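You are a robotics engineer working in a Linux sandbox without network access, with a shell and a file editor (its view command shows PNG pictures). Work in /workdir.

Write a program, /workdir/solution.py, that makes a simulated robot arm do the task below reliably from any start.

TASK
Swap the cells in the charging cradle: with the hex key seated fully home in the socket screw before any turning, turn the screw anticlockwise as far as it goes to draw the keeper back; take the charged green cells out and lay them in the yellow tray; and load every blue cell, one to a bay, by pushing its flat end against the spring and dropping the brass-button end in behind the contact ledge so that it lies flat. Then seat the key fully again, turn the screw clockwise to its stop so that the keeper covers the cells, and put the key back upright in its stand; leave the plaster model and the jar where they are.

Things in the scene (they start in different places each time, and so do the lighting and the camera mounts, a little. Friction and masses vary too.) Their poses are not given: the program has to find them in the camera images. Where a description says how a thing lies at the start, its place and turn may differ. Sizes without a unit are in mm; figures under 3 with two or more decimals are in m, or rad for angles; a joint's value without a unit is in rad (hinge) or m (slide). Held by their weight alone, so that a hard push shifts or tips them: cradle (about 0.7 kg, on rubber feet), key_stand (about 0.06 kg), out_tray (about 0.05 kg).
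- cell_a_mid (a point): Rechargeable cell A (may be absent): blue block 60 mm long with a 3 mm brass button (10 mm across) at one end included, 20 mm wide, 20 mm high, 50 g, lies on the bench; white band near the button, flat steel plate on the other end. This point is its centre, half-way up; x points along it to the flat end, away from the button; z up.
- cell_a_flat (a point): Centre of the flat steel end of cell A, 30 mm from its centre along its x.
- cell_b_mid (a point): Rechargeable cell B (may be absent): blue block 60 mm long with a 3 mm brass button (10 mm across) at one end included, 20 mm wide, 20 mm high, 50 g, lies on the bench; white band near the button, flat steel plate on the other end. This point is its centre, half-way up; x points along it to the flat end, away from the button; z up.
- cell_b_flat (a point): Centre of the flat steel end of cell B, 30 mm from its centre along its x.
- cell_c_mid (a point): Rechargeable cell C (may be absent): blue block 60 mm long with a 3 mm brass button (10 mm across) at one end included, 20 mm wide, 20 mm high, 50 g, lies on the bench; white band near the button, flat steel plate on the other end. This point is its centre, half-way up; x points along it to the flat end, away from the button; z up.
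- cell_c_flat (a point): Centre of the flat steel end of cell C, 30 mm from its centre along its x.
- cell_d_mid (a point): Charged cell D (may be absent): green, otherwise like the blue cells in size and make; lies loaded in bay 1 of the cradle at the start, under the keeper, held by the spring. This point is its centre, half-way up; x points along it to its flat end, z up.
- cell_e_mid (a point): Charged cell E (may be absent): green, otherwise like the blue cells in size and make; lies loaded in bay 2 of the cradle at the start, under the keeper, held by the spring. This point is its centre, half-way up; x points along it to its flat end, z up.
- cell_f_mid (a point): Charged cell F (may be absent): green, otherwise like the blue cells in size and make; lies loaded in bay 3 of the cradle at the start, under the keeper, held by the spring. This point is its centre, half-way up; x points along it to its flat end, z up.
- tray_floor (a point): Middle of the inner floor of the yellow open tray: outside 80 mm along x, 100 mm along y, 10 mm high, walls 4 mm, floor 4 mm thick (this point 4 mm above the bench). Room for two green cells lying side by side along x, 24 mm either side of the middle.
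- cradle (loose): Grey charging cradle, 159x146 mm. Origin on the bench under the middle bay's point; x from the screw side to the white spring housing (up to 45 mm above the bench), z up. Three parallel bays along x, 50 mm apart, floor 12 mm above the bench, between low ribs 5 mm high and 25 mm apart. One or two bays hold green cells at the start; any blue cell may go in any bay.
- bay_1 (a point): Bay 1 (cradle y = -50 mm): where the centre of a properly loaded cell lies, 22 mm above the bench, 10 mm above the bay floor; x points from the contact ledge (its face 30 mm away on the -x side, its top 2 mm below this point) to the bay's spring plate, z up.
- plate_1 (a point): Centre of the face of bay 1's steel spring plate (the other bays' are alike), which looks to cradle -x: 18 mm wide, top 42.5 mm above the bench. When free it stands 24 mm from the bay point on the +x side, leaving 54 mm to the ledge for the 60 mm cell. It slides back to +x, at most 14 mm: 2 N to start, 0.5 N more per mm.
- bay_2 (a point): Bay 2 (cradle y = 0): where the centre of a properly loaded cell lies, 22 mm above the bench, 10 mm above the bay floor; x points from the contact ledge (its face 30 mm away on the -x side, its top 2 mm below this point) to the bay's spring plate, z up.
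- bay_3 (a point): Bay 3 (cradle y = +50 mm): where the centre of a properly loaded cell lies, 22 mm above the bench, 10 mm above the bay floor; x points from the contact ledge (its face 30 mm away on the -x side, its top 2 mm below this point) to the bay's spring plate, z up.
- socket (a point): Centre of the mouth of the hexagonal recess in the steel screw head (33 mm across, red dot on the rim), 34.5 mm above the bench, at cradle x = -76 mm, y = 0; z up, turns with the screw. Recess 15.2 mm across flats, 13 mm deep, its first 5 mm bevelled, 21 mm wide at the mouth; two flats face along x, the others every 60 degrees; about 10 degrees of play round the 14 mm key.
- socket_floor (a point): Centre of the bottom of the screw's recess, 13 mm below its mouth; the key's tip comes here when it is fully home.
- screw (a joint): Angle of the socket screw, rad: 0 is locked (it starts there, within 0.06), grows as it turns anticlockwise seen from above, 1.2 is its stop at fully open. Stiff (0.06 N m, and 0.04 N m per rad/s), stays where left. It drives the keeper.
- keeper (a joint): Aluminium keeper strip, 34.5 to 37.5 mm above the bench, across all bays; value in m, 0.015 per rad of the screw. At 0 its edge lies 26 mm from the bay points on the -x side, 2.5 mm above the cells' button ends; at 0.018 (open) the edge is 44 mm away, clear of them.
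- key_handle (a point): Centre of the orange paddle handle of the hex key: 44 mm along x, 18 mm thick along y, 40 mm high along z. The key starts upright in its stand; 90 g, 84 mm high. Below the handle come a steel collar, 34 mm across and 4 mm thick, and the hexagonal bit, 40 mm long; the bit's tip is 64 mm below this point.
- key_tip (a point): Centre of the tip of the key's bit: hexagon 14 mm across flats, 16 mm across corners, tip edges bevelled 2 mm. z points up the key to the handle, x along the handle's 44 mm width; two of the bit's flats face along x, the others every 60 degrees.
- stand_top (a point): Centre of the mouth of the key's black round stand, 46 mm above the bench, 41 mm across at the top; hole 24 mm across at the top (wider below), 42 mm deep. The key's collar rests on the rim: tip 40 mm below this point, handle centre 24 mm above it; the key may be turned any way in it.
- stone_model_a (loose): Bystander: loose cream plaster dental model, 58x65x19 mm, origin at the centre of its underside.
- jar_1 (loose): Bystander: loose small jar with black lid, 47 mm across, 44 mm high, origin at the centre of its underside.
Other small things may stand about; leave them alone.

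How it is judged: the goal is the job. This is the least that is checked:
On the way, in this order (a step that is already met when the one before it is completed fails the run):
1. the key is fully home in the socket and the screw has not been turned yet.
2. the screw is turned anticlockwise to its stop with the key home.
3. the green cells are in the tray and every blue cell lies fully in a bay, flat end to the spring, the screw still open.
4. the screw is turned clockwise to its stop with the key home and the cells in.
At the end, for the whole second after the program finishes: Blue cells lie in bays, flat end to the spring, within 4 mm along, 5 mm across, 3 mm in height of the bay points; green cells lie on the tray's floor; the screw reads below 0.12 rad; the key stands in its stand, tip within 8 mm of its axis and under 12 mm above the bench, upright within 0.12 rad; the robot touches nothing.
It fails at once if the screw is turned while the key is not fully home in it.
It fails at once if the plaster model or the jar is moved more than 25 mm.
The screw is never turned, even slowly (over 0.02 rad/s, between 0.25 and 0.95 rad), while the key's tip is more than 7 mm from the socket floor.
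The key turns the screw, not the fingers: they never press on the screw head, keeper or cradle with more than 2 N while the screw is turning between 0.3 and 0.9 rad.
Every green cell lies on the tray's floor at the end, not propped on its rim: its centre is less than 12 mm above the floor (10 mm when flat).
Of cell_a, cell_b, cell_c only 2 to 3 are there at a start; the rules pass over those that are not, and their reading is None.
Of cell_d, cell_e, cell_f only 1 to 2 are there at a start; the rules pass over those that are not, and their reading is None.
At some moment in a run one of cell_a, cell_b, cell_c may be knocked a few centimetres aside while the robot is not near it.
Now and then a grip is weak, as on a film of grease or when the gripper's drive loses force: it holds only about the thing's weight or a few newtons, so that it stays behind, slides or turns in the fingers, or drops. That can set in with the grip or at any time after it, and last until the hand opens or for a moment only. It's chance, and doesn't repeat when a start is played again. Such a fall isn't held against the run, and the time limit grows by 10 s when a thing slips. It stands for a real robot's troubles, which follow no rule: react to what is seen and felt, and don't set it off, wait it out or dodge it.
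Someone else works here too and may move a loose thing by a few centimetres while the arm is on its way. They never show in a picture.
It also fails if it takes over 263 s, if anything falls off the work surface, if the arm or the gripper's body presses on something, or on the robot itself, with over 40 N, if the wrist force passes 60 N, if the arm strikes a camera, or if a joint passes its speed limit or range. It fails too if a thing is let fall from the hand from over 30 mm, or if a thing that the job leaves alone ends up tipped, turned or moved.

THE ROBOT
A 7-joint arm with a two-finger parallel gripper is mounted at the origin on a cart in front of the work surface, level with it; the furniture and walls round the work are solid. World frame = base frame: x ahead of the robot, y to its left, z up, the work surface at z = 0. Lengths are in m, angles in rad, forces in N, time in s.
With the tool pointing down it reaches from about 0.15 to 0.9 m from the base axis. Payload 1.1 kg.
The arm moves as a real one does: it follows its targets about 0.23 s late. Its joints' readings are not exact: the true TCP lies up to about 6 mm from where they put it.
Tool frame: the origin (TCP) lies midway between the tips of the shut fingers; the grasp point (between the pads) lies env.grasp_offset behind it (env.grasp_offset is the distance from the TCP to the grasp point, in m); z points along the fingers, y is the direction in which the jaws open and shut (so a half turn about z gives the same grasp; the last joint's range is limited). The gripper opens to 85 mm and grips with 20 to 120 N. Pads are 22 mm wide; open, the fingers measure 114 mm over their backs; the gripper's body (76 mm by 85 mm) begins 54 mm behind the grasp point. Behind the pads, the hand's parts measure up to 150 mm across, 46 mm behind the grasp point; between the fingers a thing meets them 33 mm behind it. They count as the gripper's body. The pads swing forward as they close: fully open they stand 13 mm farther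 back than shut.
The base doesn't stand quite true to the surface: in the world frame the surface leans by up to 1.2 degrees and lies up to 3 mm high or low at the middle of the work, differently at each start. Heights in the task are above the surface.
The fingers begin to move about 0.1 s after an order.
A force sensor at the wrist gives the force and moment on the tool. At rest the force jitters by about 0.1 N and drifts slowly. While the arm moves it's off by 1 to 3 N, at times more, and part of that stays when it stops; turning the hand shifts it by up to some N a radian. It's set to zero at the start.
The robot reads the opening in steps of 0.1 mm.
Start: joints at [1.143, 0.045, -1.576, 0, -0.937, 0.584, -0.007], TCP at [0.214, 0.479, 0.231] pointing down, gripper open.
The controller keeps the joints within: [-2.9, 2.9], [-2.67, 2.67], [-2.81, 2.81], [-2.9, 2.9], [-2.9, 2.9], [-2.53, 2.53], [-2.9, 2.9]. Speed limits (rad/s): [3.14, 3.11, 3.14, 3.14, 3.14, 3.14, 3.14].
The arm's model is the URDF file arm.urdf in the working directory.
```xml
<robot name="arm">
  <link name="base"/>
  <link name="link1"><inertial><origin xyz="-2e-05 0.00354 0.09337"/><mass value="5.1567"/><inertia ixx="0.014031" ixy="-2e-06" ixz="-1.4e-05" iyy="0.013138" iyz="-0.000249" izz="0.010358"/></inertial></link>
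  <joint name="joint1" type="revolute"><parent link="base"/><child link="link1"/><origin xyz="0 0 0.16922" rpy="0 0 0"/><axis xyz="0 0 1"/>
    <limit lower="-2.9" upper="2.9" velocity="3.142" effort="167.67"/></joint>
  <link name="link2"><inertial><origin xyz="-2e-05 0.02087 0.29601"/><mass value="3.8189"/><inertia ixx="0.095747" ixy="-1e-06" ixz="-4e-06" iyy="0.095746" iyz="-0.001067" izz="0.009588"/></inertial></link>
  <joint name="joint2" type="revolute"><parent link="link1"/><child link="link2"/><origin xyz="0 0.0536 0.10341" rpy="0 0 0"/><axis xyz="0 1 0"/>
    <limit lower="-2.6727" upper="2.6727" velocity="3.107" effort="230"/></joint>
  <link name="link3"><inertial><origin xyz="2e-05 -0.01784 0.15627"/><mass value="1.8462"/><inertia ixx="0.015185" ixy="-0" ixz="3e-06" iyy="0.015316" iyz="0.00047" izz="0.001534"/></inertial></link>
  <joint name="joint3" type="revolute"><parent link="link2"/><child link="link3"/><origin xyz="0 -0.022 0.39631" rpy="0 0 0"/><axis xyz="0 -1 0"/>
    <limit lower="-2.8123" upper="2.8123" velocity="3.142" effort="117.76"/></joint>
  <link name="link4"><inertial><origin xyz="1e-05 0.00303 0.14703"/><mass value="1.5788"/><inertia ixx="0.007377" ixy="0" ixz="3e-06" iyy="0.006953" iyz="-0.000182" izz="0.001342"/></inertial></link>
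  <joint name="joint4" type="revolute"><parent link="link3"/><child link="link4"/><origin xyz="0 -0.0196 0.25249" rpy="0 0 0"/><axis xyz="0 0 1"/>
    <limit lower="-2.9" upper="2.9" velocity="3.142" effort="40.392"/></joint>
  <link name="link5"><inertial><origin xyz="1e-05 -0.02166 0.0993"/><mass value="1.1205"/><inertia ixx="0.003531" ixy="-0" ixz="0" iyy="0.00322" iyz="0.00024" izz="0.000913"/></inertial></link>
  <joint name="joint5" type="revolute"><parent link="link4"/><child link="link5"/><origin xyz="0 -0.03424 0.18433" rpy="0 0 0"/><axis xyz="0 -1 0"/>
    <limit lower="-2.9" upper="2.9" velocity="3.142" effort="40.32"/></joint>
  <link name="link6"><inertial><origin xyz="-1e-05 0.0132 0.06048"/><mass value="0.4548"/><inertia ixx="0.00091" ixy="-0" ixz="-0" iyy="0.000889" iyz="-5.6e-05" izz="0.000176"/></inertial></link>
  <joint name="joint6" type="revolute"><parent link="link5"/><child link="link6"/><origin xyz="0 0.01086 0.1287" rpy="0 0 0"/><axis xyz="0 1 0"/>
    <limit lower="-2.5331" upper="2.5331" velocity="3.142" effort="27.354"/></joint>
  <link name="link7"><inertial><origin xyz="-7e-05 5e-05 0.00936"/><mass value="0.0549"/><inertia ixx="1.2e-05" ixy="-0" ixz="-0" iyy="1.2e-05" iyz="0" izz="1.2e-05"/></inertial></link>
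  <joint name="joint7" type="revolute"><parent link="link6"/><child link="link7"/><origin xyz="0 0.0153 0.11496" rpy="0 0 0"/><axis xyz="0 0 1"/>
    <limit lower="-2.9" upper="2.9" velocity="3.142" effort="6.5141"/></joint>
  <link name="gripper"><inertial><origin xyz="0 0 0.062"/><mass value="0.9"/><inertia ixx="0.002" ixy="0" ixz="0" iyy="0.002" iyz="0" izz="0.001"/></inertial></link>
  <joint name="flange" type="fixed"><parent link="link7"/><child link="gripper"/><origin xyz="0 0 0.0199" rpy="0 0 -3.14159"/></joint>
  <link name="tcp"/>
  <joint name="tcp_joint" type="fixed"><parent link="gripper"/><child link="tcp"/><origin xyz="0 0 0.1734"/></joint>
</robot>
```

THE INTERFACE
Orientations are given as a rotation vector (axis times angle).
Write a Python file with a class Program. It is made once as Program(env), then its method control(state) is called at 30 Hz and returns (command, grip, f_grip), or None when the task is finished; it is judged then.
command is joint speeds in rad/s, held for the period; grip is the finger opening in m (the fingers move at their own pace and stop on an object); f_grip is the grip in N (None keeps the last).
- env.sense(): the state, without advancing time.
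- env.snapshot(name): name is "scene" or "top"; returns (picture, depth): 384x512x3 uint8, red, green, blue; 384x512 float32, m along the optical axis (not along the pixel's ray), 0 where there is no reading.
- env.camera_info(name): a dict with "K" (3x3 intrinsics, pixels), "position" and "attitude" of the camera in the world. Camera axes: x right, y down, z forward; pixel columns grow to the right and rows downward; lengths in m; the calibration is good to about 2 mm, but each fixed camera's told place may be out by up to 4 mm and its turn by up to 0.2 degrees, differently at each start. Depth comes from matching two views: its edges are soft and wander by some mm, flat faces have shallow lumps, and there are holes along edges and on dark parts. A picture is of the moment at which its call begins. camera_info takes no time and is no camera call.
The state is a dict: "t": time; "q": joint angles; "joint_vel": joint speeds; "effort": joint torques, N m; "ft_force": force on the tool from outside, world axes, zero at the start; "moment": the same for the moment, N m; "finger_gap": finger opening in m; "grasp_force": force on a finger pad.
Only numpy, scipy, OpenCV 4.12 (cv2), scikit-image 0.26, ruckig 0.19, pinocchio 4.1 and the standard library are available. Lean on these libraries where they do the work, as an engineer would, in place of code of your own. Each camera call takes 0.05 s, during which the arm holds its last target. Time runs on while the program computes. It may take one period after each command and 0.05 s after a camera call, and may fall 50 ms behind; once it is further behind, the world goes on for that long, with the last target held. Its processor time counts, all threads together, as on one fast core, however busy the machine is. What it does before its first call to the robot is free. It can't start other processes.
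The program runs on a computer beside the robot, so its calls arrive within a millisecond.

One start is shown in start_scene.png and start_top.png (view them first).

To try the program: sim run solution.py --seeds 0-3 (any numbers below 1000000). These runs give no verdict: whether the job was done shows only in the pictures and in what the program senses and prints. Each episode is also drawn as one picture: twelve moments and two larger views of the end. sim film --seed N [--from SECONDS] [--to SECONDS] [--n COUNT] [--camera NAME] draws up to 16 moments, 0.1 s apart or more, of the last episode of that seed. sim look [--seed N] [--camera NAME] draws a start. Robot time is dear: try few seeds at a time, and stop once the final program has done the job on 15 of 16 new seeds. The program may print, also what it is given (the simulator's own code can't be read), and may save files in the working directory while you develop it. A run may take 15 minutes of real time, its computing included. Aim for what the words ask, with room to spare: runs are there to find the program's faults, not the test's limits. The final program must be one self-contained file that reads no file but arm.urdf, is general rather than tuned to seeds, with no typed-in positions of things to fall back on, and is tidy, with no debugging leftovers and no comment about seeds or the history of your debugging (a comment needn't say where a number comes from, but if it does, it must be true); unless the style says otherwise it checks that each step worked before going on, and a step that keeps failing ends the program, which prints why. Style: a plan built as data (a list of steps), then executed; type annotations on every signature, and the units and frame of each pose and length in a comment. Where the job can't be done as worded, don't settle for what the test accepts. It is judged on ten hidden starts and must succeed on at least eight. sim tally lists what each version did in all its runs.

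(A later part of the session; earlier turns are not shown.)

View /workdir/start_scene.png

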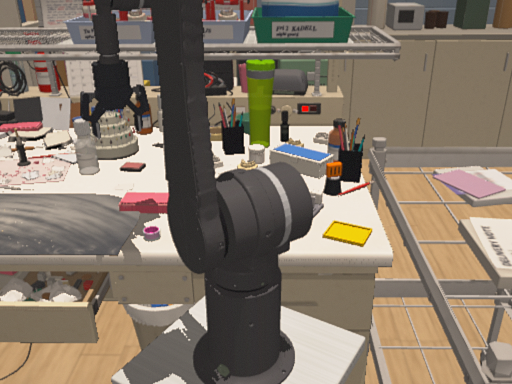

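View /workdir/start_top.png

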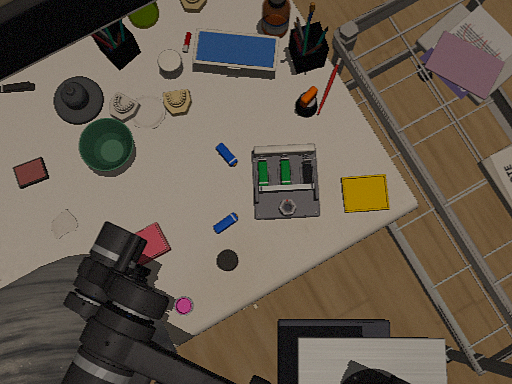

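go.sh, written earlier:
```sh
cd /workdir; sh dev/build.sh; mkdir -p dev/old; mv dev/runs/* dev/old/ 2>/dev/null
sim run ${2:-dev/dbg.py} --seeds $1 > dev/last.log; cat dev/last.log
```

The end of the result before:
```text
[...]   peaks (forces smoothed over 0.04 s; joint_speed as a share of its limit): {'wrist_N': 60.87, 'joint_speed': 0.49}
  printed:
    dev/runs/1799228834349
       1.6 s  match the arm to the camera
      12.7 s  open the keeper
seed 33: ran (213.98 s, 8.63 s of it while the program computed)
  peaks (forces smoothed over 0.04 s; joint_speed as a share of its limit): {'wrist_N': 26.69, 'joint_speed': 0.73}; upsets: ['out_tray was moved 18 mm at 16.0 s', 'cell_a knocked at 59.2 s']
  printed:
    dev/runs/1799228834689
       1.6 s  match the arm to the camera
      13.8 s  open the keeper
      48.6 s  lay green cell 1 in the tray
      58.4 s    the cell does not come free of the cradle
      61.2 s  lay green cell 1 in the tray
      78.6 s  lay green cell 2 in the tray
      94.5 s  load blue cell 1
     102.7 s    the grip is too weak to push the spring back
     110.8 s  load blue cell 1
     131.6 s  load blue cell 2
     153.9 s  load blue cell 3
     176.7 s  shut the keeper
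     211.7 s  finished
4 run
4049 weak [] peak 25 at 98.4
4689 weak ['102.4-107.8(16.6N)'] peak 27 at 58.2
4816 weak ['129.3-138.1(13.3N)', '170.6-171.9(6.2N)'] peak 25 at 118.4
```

```bash
cd /workdir; ls dev dev/runs; cat dev/go.sh; cat dev/runs/*4349*.txt; sim film --seed 32 --from 14 --to 21.3
```

```bash
cd /workdir; cat dev/c_task.py
```

```text
dev:
a0.bak
a_vision.py
b0.bak
b_scene.py
build.sh
c0.bak
c_task.py
clean.py
d_debug.py
dbg.py
drop.sh
drp.py
e1_1799222318771.pkl
e1_1799222319898.pkl
e_drop.py
ed.py
ev.py
exp1.py
go.sh
keep
last.log
lg.py
lib.py
old
p_1799222009792.pkl
p_1799222010300.pkl
p_1799222010553.pkl
p_1799222010910.pkl
p_1799222028590.pkl
p_1799222029917.pkl
p_1799222030151.pkl
p_1799222032714.pkl
probe.py
pv.py
runs
t1.py
t2.py
t3.py
t4.py
t5.py
t6.py
t7.py
t8.py
t9.py
v1.py
v2.py
v3.py
v4.py

dev/runs:
1799228834049.pkl
1799228834049.txt
1799228834349.txt
1799228834689.pkl
1799228834689.txt
1799228834816.pkl
1799228834816.txt
cd /workdir; sh dev/build.sh; mkdir -p dev/old; mv dev/runs/* dev/old/ 2>/dev/null
sim run ${2:-dev/dbg.py} --seeds $1 > dev/last.log; cat dev/last.log
        1.6 cradle [-0.0052, -0.0015] 0.0001 0.0009 0.7936
        1.6 blue [0.4103, 0.4102, 0.01, 0.0827, 0.0, 0.0] 0.9084 0.9525 0.855
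        1.6 blue [0.5087, 0.3752, 0.01, 3.6128, 0.0, 0.0] 0.975 0.9188 0.768
        1.6 green [0.4979, 0.1849, 0.022, -0.0649, 0.0, 0.0] 0.9174 0.9714 0.8291
        1.6 key [0.5868, 0.1014, 0.006, 0.5546, 0.0, 0.0] 0.9686
        1.6 stand [0.5869, 0.1007] 0.7141 0.9864
        1.6 survey [[1.853, -49.9676]] []
1.6 match the arm to the camera
        9.8 tips [0.0012, 0.0058] 0.7628
        9.8 tips [0.0009, 0.006] 0.9386
        9.8 shift [0.378, 0.344, 0.0, 0.0, 0.0, 0.0] [0.9328, 5.9724, 1.459]
        12.7 cradle [-0.0291, 0.0247] 0.0019 0.0083 0.7953
        12.7 blue [0.4105, 0.4103, 0.01, 0.0775, 0.0, 0.0] 0.9127 0.9525 0.8652
        12.7 blue [0.5085, 0.375, 0.01, 3.6137, 0.0, 0.0] 0.9794 0.9219 0.7281
        12.7 green [0.4979, 0.1849, 0.022, -0.0641, 0.0, 0.0] 0.9177 0.9726 0.8397
        12.7 key [0.5868, 0.1015, 0.006, 0.5584, 0.0, 0.0] 0.9679
        12.7 stand [0.587, 0.1007] 0.7147 0.9862
        12.7 survey [[1.7956, -50.0251]] []
12.7 open the keeper
picture: /workdir/pics/part_4_32.png
```

```text

# ---------------------------------------------------------------------------------------- task

SHOW_ANGLE = 0.9  # rad; tipped this far away from the camera's ray, the hand shows its fingers
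KEY_GRIP = pose(z=-55 * MM)  # the key's tip in the hand frame
FINGERTIP_RISE = 8 * MM  # above a cell's underside, which keeps the fingertips off a bay's ribs
FEEL_SPEED, TOUCH_SPEED = 0.022, 0.009  # m/s, where a contact is possible and where it is expected
LOAD_SLOPE = 0.22  # rad, flat end down, at which a cell goes into and out of a bay
FREE_HEEL = PLATE_X - CELL_WIDTH * np.sin(LOAD_SLOPE)  # m along the bay, of a sloping cell that just touches the plate
LOAD_FORCE = 12.0  # N, presses a cell on the bay's floor while it pushes the spring
PEEL_FORCE = 5.0  # N, keeps the cradle down while a cell is taken out
SEAT_FORCE = 5.0  # N, presses the key home while it turns
STOP_RISE = 0.022  # N m more than the running torque shows that the screw is at its stop
ATTEMPTS = 6


@dataclass
class Step:
    name: str
    act: Callable[[], Action]
    done: Callable[[], bool]  # judged from what was last seen and felt


class Program:
    def __init__(self, env: Any) -> None:
        cv2.setNumThreads(1)
        self.camera = Camera(env)
        self.arm = Arm(self.camera, env.sense())
        self.scene: Scene
        self.counts = {"blue": 0, "green": 0}
        self.calibrated = False
        self.show_error = np.zeros(3)  # m, from where the arm puts the tilted hand to where it is seen
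        self.felt_stop: Optional[float] = SCREW_SHUT  # rad, the stop that the screw stands against
        self.misses: list[Array] = []  # hand poses for a grasp that something stood in the way of
        self.commands = self.run()

    def control(self, state: dict[str, Any]) -> Optional[Command]:
        self.arm.sense(state)
        return next(self.commands, None)

    # The plan and its execution.

    def plan(self) -> list[Step]:
        greens, blues = (range(1, self.counts[colour] + 1) for colour in ("green", "blue"))
        return [
            Step("match the arm to the camera", self.calibrate, lambda: self.calibrated),
            Step("open the keeper", partial(self.work_screw, SCREW_OPEN), partial(self.screw_is_at, SCREW_OPEN)),
            *[Step(f"lay green cell {n} in the tray", self.unload_cell, partial(self.has_unloaded, n)) for n in greens],
            *[Step(f"load blue cell {n}", self.load_cell, partial(self.has_loaded, n)) for n in blues],
            Step("put stray cells right", self.put_cell_right, self.cells_are_swapped),
            Step("shut the keeper", partial(self.work_screw, SCREW_SHUT), partial(self.screw_is_at, SCREW_SHUT)),
        ]

    def run(self) -> Action:
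        try:
            yield from self.first_look()
            for step in self.plan():
                yield from self.execute(step)
            if not self.cells_are_swapped():
                raise Fault("the last look does not show every cell in its place")
            self.report("finished")
        except Fault as fault:
            self.report(f"stopped: {fault}")
        yield from self.arm.settle()

    def execute(self, step: Step) -> Action:
        why = ""
        for _ in range(ATTEMPTS):
            if step.done():
                break
            self.report(step.name)
            try:
                yield from step.act()
                why = "the look afterwards does not show it done"
            except Fault as fault:
                why = str(fault)
                self.report(f"  {why}")
            yield from self.stand_back()
        if not step.done():
            raise Fault(f"could not {step.name} in {ATTEMPTS} attempts; last: {why}")

    def report(self, text: str) -> None:
        print(f"{self.arm.state['t']:6.1f} s  {text}")

    def screw_is_at(self, stop: float) -> bool:
        return self.felt_stop == stop and abs(self.scene.screw - stop) < .12 and self.scene.key_is_stowed()

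    def has_unloaded(self, count: int) -> bool:
        return sum(map(self.scene.is_in_tray, self.scene.cells["green"])) >= count

    def has_loaded(self, count: int) -> bool:
        return sum(map(self.scene.is_loaded, self.scene.cells["blue"])) >= count

    def cells_are_swapped(self) -> bool:
        return self.has_unloaded(self.counts["green"]) and self.has_loaded(self.counts["blue"])

    # Looking.

    def seen_hand(self) -> Array:
        """The pose at which the camera sees the hand."""
        return self.arm.actual() + pose(*self.show_error)

    def look(self) -> Action:
        """Take a picture once the arm stands still."""
        yield from self.arm.settle()
        gap, load = self.arm.gap, self.arm.load
        hand = finger_model(gap, -1) + finger_model(gap, 1) + GRIPPER_BODY
        return self.camera.picture(placed(self.seen_hand(), hand + (placed(load.grip, load.solids) if load else [])))

    def show_pose(self, hand: Array) -> Array:
        """The pose hand, tilted so that the camera sees the fingers and their load."""
        ray = hand[:3] - self.camera.position
        return hand + pose(tilt=SHOW_ANGLE + np.arctan2(ray[Y], -ray[Z]))

    def park_pose(self) -> Array:
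        """Straight under the camera, where the arm hides nothing that lies further out."""
        return pose(*self.camera.position[:2], .12, yaw=.5)

    def first_look(self) -> Action:
        self.arm.opening = 0.0
        yield from self.arm.move(self.park_pose() + pose(z=.05))
        picture = yield from self.look()
        cradle, screw, score = fit_cradle(picture, search_cradle(picture, np.arange(36) * np.pi / 18), [SCREW_SHUT])
        if score < .45:
            raise Fault("the cradle is not to be seen")
        cradle[YAW] = wrap(cradle[YAW])
        self.scene = Scene(picture, cradle, screw)
        self.survey(picture)
        self.counts = {colour: len(cells) for colour, cells in self.scene.cells.items()}
        if not (all(self.counts.values()) and self.scene.key_is_stowed() and self.scene.tray is not None):
            raise Fault(f"the cells ({self.counts}), the key in its stand or the tray are not to be seen")

    def track_cradle(self, picture: Picture, partly_hidden: bool = False) -> None:
        """Bring the cradle's pose up to date, searching for it if it is not where it was."""
        scene = self.scene
        screws = [scene.screw] if partly_hidden else np.linspace(SCREW_SHUT, SCREW_OPEN, 5)
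        cradle, screw, score = fit_cradle(picture, scene.cradle, screws)
        DEBUG("cradle", to_inner(scene.cradle, cradle[:3])[:2] * 1e3, cradle[YAW] - scene.cradle[YAW], screw, score)
        if score < .6 or apart(cradle, scene.cradle) > 3 * MM:
            guess = search_cradle(picture, scene.cradle[YAW] + np.linspace(-.6, .6, 9))
            cradle, screw, score = max((cradle, screw, score), fit_cradle(picture, guess, screws), key=lambda f: f[2])
            DEBUG("cradle again", to_inner(scene.cradle, cradle[:3])[:2] * 1e3, cradle[YAW] - scene.cradle[YAW], screw, score)
        if score < .3:
            raise Fault("the cradle is not to be seen")
        if not partly_hidden:
            scene.cradle, scene.screw, scene.cradle_slid = cradle, screw, apart(cradle, scene.cradle) > 2.5 * MM
        elif apart(cradle, scene.cradle) > 3 * MM or abs(cradle[YAW] - scene.cradle[YAW]) > .04:
            self.report("  the cradle has been moved")
            scene.cradle = cradle

    def survey(self, picture: Picture) -> None:
        """Find everything anew in a picture taken from the park pose."""
        scene = self.scene
        scene.picture = picture
        self.track_cradle(picture)
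        scene.tray = find_tray(picture)
        scene.cells = {colour: find_cells(picture, colour, scene.floor) for colour in self.counts}
        key = find_upright_key(picture, STOWED_TIP)
        if key is not None and apart(key, scene.socket) < 25 * MM:
            key = find_upright_key(picture, SOCKET_FLOOR)
        near = key if scene.stand is None else scene.stand
        if near is not None and (stand := find_stand(picture, near, key)) is not None:
            scene.stand = stand
        # From above, a key that lies on its edge looks upright too, but it is low and out of its places.
        held = key is not None and any(p is not None and apart(key, p) < 8 * MM for p in (scene.stand, scene.socket))
        tall = key is not None and picture.height_at(to_outer(key, (0, 0, HANDLE_Z + 15 * MM))) > 58 * MM
        scene.key = key if held or tall else None
        scene.fallen_key = find_fallen_key(picture, scene.solids(), scene.floor) if scene.key is None else None
        scene.map_heights()
        DEBUG("survey", [to_inner(scene.cradle, c[:3])[:2] * 1e3 for g in scene.cells.values() for c in g if scene.floor(c) == BAY_FLOOR],
              [to_inner(scene.tray, c[:3])[:2] * 1e3 for g in scene.cells.values() for c in g if scene.floor(c) == TRAY_FLOOR])

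    def check_grip(self, picture: Picture) -> bool:
        """Measure how the load sits in the tilted hand; False if that cannot be made out."""
        load = self.arm.load
        others = [s for c in self.scene.cells.get(load.colour, []) for s in placed(c, load.solids)]
        grip = find_grip(picture, self.seen_hand(), load, grown(self.camera.outline(others), 2))
        if grip is not None:
            load.grip = grip
        return grip is not None

    # Getting about.

    def travel(self, goal: Array) -> Action:
        """Go to the hand pose goal over the top of whatever is on the way."""
        arm = self.arm
        hang = 12 * MM + (np.linalg.norm(arm.load.grip[:3]) if arm.load and arm.load.is_key else 0)
        z = self.scene.highest_between(arm.target, goal) + hang + 18 * MM
        yield from arm.rise(z)
        yield from arm.move(goal + pose(z=max(z - goal[Z], 0)))
        yield from arm.move(goal)

    def stand_back(self) -> Action:
        """Put away whatever is in the hand, clear the camera's view and survey the work."""
        arm = self.arm
        for _ in range(ATTEMPTS):
            try:
                if arm.load:
                    can_stand_up = arm.load.is_key and abs(arm.load.grip[LEAN]) < 1.05
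                    yield from self.stow_key() if can_stand_up else self.set_down()
                yield from arm.rise(arm.target[Z] + 10 * MM, .5)
                for beside in (pose(), pose(-.03, -.09)):  # the parked hand may hide something
                    yield from self.travel(self.park_pose() + beside)
                    self.survey((yield from self.look()))
                    if all(len(self.scene.cells[colour]) >= count for colour, count in self.counts.items()) \
                            and (self.scene.key is not None or self.scene.fallen_key is not None):
                        break
                return
            except Fault as fault:
                why = str(fault)
                self.report(f"  {why}")
        raise Fault(f"could not clear the hand and the view; last: {why}")

    def calibrate(self) -> Action:
        """Find the arm's error: in height by touching the bench, across by showing the fingertips."""
        arm = self.arm
        spot = self.scene.free_spot(self.scene.socket, 42 * MM)
        yield from self.travel(spot + pose(z=50 * MM))
        yield from arm.fingers(0.0)
        yield from arm.move(spot + pose(z=20 * MM))
        yield from arm.settle()
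        arm.tare()
        contact = yield from arm.lower(-18 * MM, 1.3 * TOUCH_SPEED, 2.5, 2 * MM)
        if contact is None:
            raise Fault("no bench was felt")
        arm.correct(np.array([0, 0, -contact[Z]]))
        # Held on the camera's ray to the spot, the fingertips are seen against bare bench.
        show = self.show_pose(pose(*(spot[:3] + (self.camera.position - spot[:3]) * .09 / self.camera.position[Z])))
        yield from arm.rise(show[Z])
        yield from self.travel(show)
        error = find_fingertips((yield from self.look()), arm.actual())
        if error is None:
            raise Fault("the fingertips are not to be seen")
        arm.correct(np.append(error, 0))
        DEBUG("shift", spot, arm.shift * 1e3)
        self.calibrated = True

    # The key and the screw.

    def work_screw(self, stop: float) -> Action:
        """Fetch the key, seat it and turn the screw against a stop (rad); standing back stows the key."""
        if self.scene.fallen_key is not None:
            yield from self.rescue_key()
            return
        yield from self.fetch_key()
        if self.felt_stop == stop and abs(self.scene.screw - stop) < .12:
            return
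        self.scene.screw = self.scene.screw if self.felt_stop is None else (self.scene.screw + self.felt_stop) / 2
        yield from self.seat_key(wrap(self.scene.screw, np.pi / 3, .1 if stop == SCREW_OPEN else .6))
        stopped = yield from self.turn_screw(stop)
        yield from self.withdraw_key()
        if not stopped:
            raise Fault("the screw's stop was not felt where it should be")

    def fetch_key(self) -> Action:
        arm, scene = self.arm, self.scene
        if scene.key is None:
            raise Fault("the key is not to be seen")
        key = scene.key.copy()
        key[YAW] = arm.reachable_yaw(key, np.pi)
        arm.opening = 50 * MM
        yield from self.travel(pose(key[X] - 10 * MM, key[Y] - 80 * MM, key[Z] + .115, key[YAW], tilt=.25))
        again = find_upright_key((yield from self.look()), key[Z])
        if again is None:
            raise Fault("the key is no longer to be seen")
        if apart(again, key) > 4 * MM:
            self.report("  the key has been moved")
            key = pose(*again[:3], arm.reachable_yaw(again, np.pi))
            scene.stand = pose(*key[:2]) if key[Z] == STOWED_TIP else scene.stand
        load = Load("orange", KEY_GRIP.copy())
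        hand = load.hand_for(key)
        yield from arm.move(hand + pose(z=55 * MM))
        yield from arm.move(hand + pose(z=40 * MM))
        yield from arm.settle()
        arm.tare()
        if (yield from arm.lower(hand[Z], FEEL_SPEED, back=3 * MM)) is not None:
            raise Fault("the fingers met something on their way to the key")
        load.grip[Z] = key[Z] - arm.actual()[Z]
        if key[Z] == STOWED_TIP:
            yield from arm.take(load, pose(z=25 * MM), .4)
        else:  # it was left in the socket; squared up and free of side force it comes out cleanly
            yield from arm.grasp(load)
            askew = wrap(scene.cradle[YAW] + scene.screw - key[YAW], np.pi / 3)
            for turn in [askew / 15] * 15 + [0] * 15:
                yield from self.twist_key(turn, hand[Z])
            yield from self.withdraw_key()
        scene.key = None
        yield from arm.rise(hand[Z] + 60 * MM, .6)
        scene.map_heights()

    def rescue_key(self) -> Action:
        """Pick up the fallen key; standing back then puts it in its stand, or else lays it on the bench.

        A key that lies handily is taken with the hand leaned over its handle, so that leaning the
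< truncated lines 295-453 >
...ve_way=True)) is None:
                DEBUG("out", arm.force())
                return
            DEBUG("sticks")
            yield from arm.wait(LAG)
            for turn in [0] * 15 + [wiggle / 15] * 15 + [0] * 10:  # press it home again, then ease it
                yield from self.twist_key(turn, floor)
        raise Fault("the key sticks in the socket")

    def stow_key(self) -> Action:
        arm, scene = self.arm, self.scene
        load = arm.load
        yield from self.travel(self.show_pose(pose(*scene.socket[:2], .13, lean=-load.grip[LEAN] / 3)))
        picture = yield from self.look()
        self.check_grip(picture)
        stand = find_stand(picture, scene.stand)
        if stand is None:
            raise Fault("the stand is not to be seen")
        DEBUG("stand moved", (stand - scene.stand)[:2] * 1e3)
        scene.stand = stand
        rim = STAND_TOP - STOWED_TIP
        for x, y in ((0, 0), (-7, 0), (7, 0), (0, -7), (0, 7)):  # mm; on meeting the rim, try beside it
            home = load.hand_for(offset(stand, x * MM, y * MM, STOWED_TIP))
            yield from self.travel(home + pose(z=rim + 8 * MM))
            yield from arm.settle()
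            arm.tare()
            contact = yield from arm.lower(home[Z] + 8 * MM, FEEL_SPEED, back=2 * MM)
            if contact is None:
                contact = yield from arm.lower(home[Z] - 9 * MM, TOUCH_SPEED)
            DEBUG("stow", None if contact is None else (contact - home)[:3] * 1e3)
            if contact is None or contact[Z] < home[Z] + 15 * MM:
                yield from arm.fingers(arm.gap + 25 * MM)
                yield from arm.rise(.11)
                return
            yield from arm.rise(home[Z] + rim + 25 * MM, .5)
        raise Fault("the key does not go into the stand")

    # The cells.

    def choose_grip(self, colour: str, cell: Array, obstacles: Array) -> tuple[Load, Array, float]:
        """The handiest grip that keeps clear of the points obstacles (m): the load, hand pose and opening (m)."""
        options = []  # cost in mm of clearance, TCP pose relative to the cell's centre, opening in m, crosswise
        for along, lean, opening in product((6, 0, 12, -8, -16, 20), (0, -.3, .3, -.6, .6), (42, 34, 28)):
            cost = .05 * abs(along - 6) + 4 * abs(lean) - .01 * opening + (0 if 0 <= along <= 12 else 1.5)
            cost += 1 if abs(lean) > .4 else 0
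            rise = FINGERTIP_RISE - CELL_WIDTH / 2 + 11 * MM * min(abs(lean), .3)
            options.append((cost + max(16 - opening / 2, 0), pose(along * MM, 0, rise, lean=lean), opening * MM, False))
        for lean in (0, -.3, .3, -.6, .6):  # wide open, the fingertips stand back from the TCP
            options.append((3 + 2 * abs(lean), pose(z=11 * MM * abs(lean) - CELL_WIDTH / 2, lean=lean), 74 * MM, True))
        enough, best, best_merit = 6 * MM, None, -np.inf
        for cost, tcp, opening, crosswise in sorted(options, key=lambda option: option[0]):
            if enough / MM - cost <= best_merit:
                break
            load = Load(colour, pose(*to_inner(tcp, (0, 0, 0)), lean=-tcp[LEAN]), crosswise)
            # Where the wrist's range falls a little short, the shutting fingers turn the cell the rest.
            yaw = self.arm.reachable_yaw(offset(cell, yaw=crosswise * np.pi / 2), np.pi if crosswise else 2 * np.pi)
            hand = load.hand_for(pose(*cell[:3], yaw))
            misses = sum(apart(hand, m) < 8 * MM and abs(m - hand)[YAW:].max() < .1 for m in self.misses)
            merit = min(hand_clearance(hand, opening, obstacles), enough) / MM - cost - 20 * misses
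            if merit > best_merit:
                best, best_merit = (load, hand, opening), merit
        DEBUG("choose", best_merit, best[0].grip, best[2])
        return best

    def pick_cell(self, colour: str, cell: Array) -> Action:
        arm, scene = self.arm, self.scene
        obstacles = scene.obstacles(cell)
        obstacles = obstacles[~(abs(to_inner(cell, obstacles)) < (33 * MM, 13 * MM, 11 * MM)).all(1)]
        load, hand, arm.opening = self.choose_grip(colour, cell, obstacles)
        in_cradle, sprung = scene.floor(cell) == BAY_FLOOR, scene.is_in_bay(cell)
        # Feel the way down from the height at which the hand is well clear of everything.
        above = hand + pose(z=CRADLE_TOP + 6 * MM - hand[Z] if in_cradle else 22 * MM)
        while hand_clearance(above, arm.opening, obstacles) < 5 * MM:
            above[Z] += 5 * MM
        self.misses.append(hand)  # unless the hand gets all the way down
        yield from self.travel(above)
        yield from arm.settle()
        arm.tare()
        contact = yield from arm.lower(hand[Z], FEEL_SPEED, back=1.5 * MM)
        if contact is not None:
            if scene.is_loaded(cell) and contact[Z] > hand[Z] + 5 * MM:
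                raise Fault("the fingers met something on their way to the cell")
            # A dropped cell may be propped up on what the fingers met, so the grasp is still worth trying.
            yield from arm.settle()
        else:
            self.misses.pop()
        load.grip[Z] -= min(arm.actual()[Z] - hand[Z], 5 * MM)
        if sprung:
            yield from arm.grasp(load)
            yield from self.peel_out(pose(*arm.load_position(), hand[YAW]))
        else:
            yield from arm.take(load, pose(z=12 * MM), .4)
        scene.cells[colour] = [c for c in scene.cells[colour] if c is not cell]
        yield from arm.rise(arm.target[Z] + 15 * MM, .5)
        scene.map_heights()

    def peel_out(self, cell: Array) -> Action:
        """Free the grasped cell, which the spring holds at this pose.

        Pulled straight up it would take the cradle along. So its heel keeps the cradle down while
        the button swings up over the ledge, and while it then slides back to let the spring out.
        """
        arm = self.arm
        load, start = arm.load, arm.target.copy()
        heel, slope, back = CELL_LENGTH / 2, LOAD_SLOPE + .05, FREE_HEEL - 5 * MM  # the pads and the arm give a little
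        arm.sink = 0.0
        for t in np.arange(0, 2.1, DT):
            hand = load.hand_in_bay(cell, np.interp(t, (1, 1.8), (heel, back)), np.interp(t, (0, .9), (0, slope)))
            yield from arm.step(arm.pressing(hand, PEEL_FORCE))
        DEBUG("peeled", (arm.actual() - hand)[:3] * 1e3, arm.force())
        if (yield from arm.probe(arm.target + pose(z=12 * MM), FEEL_SPEED, lambda force: force[Z] < -3.5)) is not None:
            yield from arm.move(start, .2, np.inf)
            yield from arm.fingers(30 * MM)
            raise Fault("the cell does not come free of the cradle")

    def lay(self, place: Array, slow_from: float) -> Action:
        """Lay the load at the pose place, feeling the way from slow_from (m) above it, and let go."""
        arm = self.arm
        hand = arm.load.hand_for(place)
        yield from self.travel(hand + pose(z=slow_from))
        yield from arm.settle()
        arm.tare()
        contact = yield from arm.lower(hand[Z] + 5 * MM, FEEL_SPEED, 2.5)
        if contact is None:  # at worst the fingertips meet the surface first
            contact = yield from arm.lower(min(hand[Z], 0) - 4 * MM, TOUCH_SPEED, 2.5)
        DEBUG("lay", None if contact is None else (contact - hand)[:3] * 1e3)
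        if contact is None:
            raise Fault("nothing was felt under the load")
        yield from arm.fingers(arm.gap + 10.5 * MM)

    def set_down(self) -> Action:
        """Lay the load on a free spot of the bench; the key so that it lies handily for standing it up."""
        arm, scene = self.arm, self.scene
        load = arm.load
        if not load.is_key:
            yield from self.lay(offset(scene.free_spot(arm.target, 55 * MM), z=CELL_WIDTH / 2), 35 * MM)
            return
        spots = [scene.free_spot(offset(scene.cradle, x, y), 60 * MM) for x, y in ((0, -.16), (0, .16), (-.16, 0))]
        z, rest = FLAT_KEY if load.crosswise else EDGEWISE_KEY
        handles = [offset(pose(*spot[:2], z, bearing(spot) + turn), x=20 * MM) + pose(lean=rest)
                   for spot in spots for turn in (-1.9, -1.3, 1.3, 1.9)]
        handle = max(handles, key=lambda h: min(self.rescue_room(h), 20 * MM) - .02 * apart(h, arm.target))
        if load.grip[LEAN] < 0:
            handle[YAW] = wrap(handle[YAW] + np.pi, about=bearing(handle))
        handle[LEAN] = load.grip[LEAN] + np.clip(np.copysign(rest, load.grip[LEAN]) - load.grip[LEAN], -.6, .6)
        yield from self.lay(key_by_handle(handle), 40 * MM)

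    def put_cell_right(self) -> Action:
        yield from self.load_cell() if self.has_unloaded(self.counts["green"]) else self.unload_cell()

    def unload_cell(self) -> Action:
        scene = self.scene
        waiting = [c for c in scene.cells["green"] if not scene.is_in_tray(c)]
        if not waiting or scene.tray is None:
            raise Fault("a green cell or the tray is not to be seen")
        # A cell that lies across both places in the tray has to be moved first.
        choice = waiting if scene.vacant(scene.tray_places) else scene.cells["green"]
        yield from self.pick_cell("green", min(choice, key=lambda c: apart(c, scene.tray)))
        if self.arm.load.crosswise:
            raise Fault("the cell was hemmed in and has to be taken afresh")
        if not (free := scene.vacant(scene.tray_places)):
            raise Fault("there is no room in the tray")
        place = scene.tray_places[free[0]]
        place[YAW] = wrap(place[YAW], np.pi, bearing(place))
        yield from self.lay(place, 25 * MM)

    def load_cell(self) -> Action:
        arm, scene = self.arm, self.scene
        waiting = [c for c in scene.cells["blue"] if not scene.is_loaded(c)]
        if not waiting:
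            raise Fault("a blue cell is not to be seen")
        cell = min(waiting, key=lambda c: apart(c, scene.cradle))
        yield from self.pick_cell("blue", cell)
        load = arm.load
        if not load.suits_bay():
            raise Fault("the cell was hemmed in and has to be taken afresh")
        if not (free := scene.vacant(scene.bays)):
            raise Fault("no bay is free")
        above = pose(*offset(scene.bays[free[0]], x=-10 * MM)[:2], .09, scene.cradle[YAW], -load.grip[LEAN])
        yield from self.travel(self.show_pose(above))
        picture = yield from self.look()
        if not self.check_grip(picture):
            raise Fault("the cell is not to be seen in the fingers")
        if not load.suits_bay():
            raise Fault("the cell sits badly in the fingers")
        if arm.grip_is_weak:
            raise Fault("the grip is too weak to push the spring back")
        self.track_cradle(picture, partly_hidden=True)
        bay = yield from self.find_heel_rest(scene.bays[free[0]], from_bench=scene.floor(cell) == 0)
        yield from self.push_home(bay)

    def find_heel_rest(self, bay: Array, from_bench: bool) -> Action:
        """Bring the held, sloping cell against the bay's spring plate and down on its floor; returns the bay as felt.

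        The height of a cell in the fingers is well known only if it was taken from_bench.
        """
        arm = self.arm
        rest = arm.load.hand_in_bay(bay, FREE_HEEL, LOAD_SLOPE)
        along, across, over_ribs = pose(*rotation(bay)[:, X]), pose(*rotation(bay)[:, Y]), pose(z=7 * MM)
        start = rest - along * 3 * MM + over_ribs
        yield from arm.move(start + pose(z=45 * MM))
        yield from arm.move(start + pose(z=30 * MM), .6)
        yield from arm.settle()
        arm.tare()
        if (yield from arm.lower(start[Z], FEEL_SPEED, back=2 * MM)) is not None:
            raise Fault("the cell met something above the bay")
        touch = yield from arm.probe(start + along * 10 * MM, TOUCH_SPEED, lambda force: force @ along[:3] < -1.2)
        if touch is None:
            yield from arm.move(start)
            raise Fault("the spring plate was not felt")
        late = (touch - rest) @ along
        DEBUG("plate", late * 1e3, arm.felt)
        rest += along * late
        # The floor is where it is expected, or else the lowest of what is felt across the bay: the rest is rib.
        heights: dict[float, float] = {}  # m above the expected floor, by m across the bay
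        for trial in (0, 3 * MM, -3 * MM, None):
            aside = min(heights, key=lambda a: heights[a] + abs(a) / 2) if trial is None else trial
            yield from arm.rise(rest[Z] + over_ribs[Z], .3)
            yield from arm.move(rest + across * aside + over_ribs, .3)
            contact = yield from arm.probe(arm.target - pose(z=17 * MM), TOUCH_SPEED, lambda force: force[Z] > 4.5)
            DEBUG("floor", None if contact is None else (contact - rest)[:3] * 1e3, arm.felt)
            if contact is None:
                yield from arm.move(start, .3)
                raise Fault("the bay's floor was not felt")
            heights[aside] = contact[Z] - rest[Z]
            if from_bench and trial == 0 and heights[aside] < 2.7 * MM:
                break
        return offset(bay, late, aside, heights[aside])

    def push_home(self, bay: Array) -> Action:
        """Push the sloping cell's flat end against the spring, then drop its button in behind the ledge.

        The spring is about as strong as the cradle's hold on the bench. So the heel presses on the
        bay's floor all the while, which weighs the cradle down, and the cell rolls level about it.
        """
        arm = self.arm
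        load, along = arm.load, rotation(bay)[:, X]
        heel = CELL_LENGTH / 2 + 2.5 * MM  # leaves the button clear of the ledge
        force = LOAD_FORCE * (1.5 if self.scene.cradle_slid else 1)
        # The arm is soft sideways, so its target has to lead it until it is really there.
        lead = FREE_HEEL - heel  # m
        for _ in range(round(5 / DT)):
            short = (load.hand_in_bay(bay, heel, LOAD_SLOPE) - arm.actual())[:3] @ along
            if short < MM:
                break
            lead = min(lead + np.clip(4 * short, 5 * MM, 16 * MM) * DT, 18 * MM)
            yield from arm.step(arm.pressing(load.hand_in_bay(bay, heel + lead, LOAD_SLOPE), force))
        else:
            yield from arm.move(load.hand_in_bay(bay, FREE_HEEL - 3 * MM, LOAD_SLOPE, 7 * MM), .2, np.inf)
            raise Fault("the cell does not push the spring back")
        DEBUG("pushed", lead * 1e3, arm.force())
        for t in np.arange(0, 1.5, DT):  # a little lead is enough to hold the spring
            hand = load.hand_in_bay(bay, heel + np.interp(t, (0, .3), (lead, 4 * MM)),
                                    np.interp(t, (.1, 1.2), (LOAD_SLOPE, -.02)))
            yield from arm.step(arm.pressing(hand, LOAD_FORCE * 2 / 3))
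        DEBUG("loaded", (arm.actual() - load.hand_in_bay(bay, heel, 0))[:3] * 1e3, arm.force())
        yield from arm.move(load.hand_in_bay(bay, CELL_LENGTH / 2, 0, MM), .3, np.inf)
        yield from arm.wait(LAG / 2)
        yield from arm.fingers(30 * MM)
```

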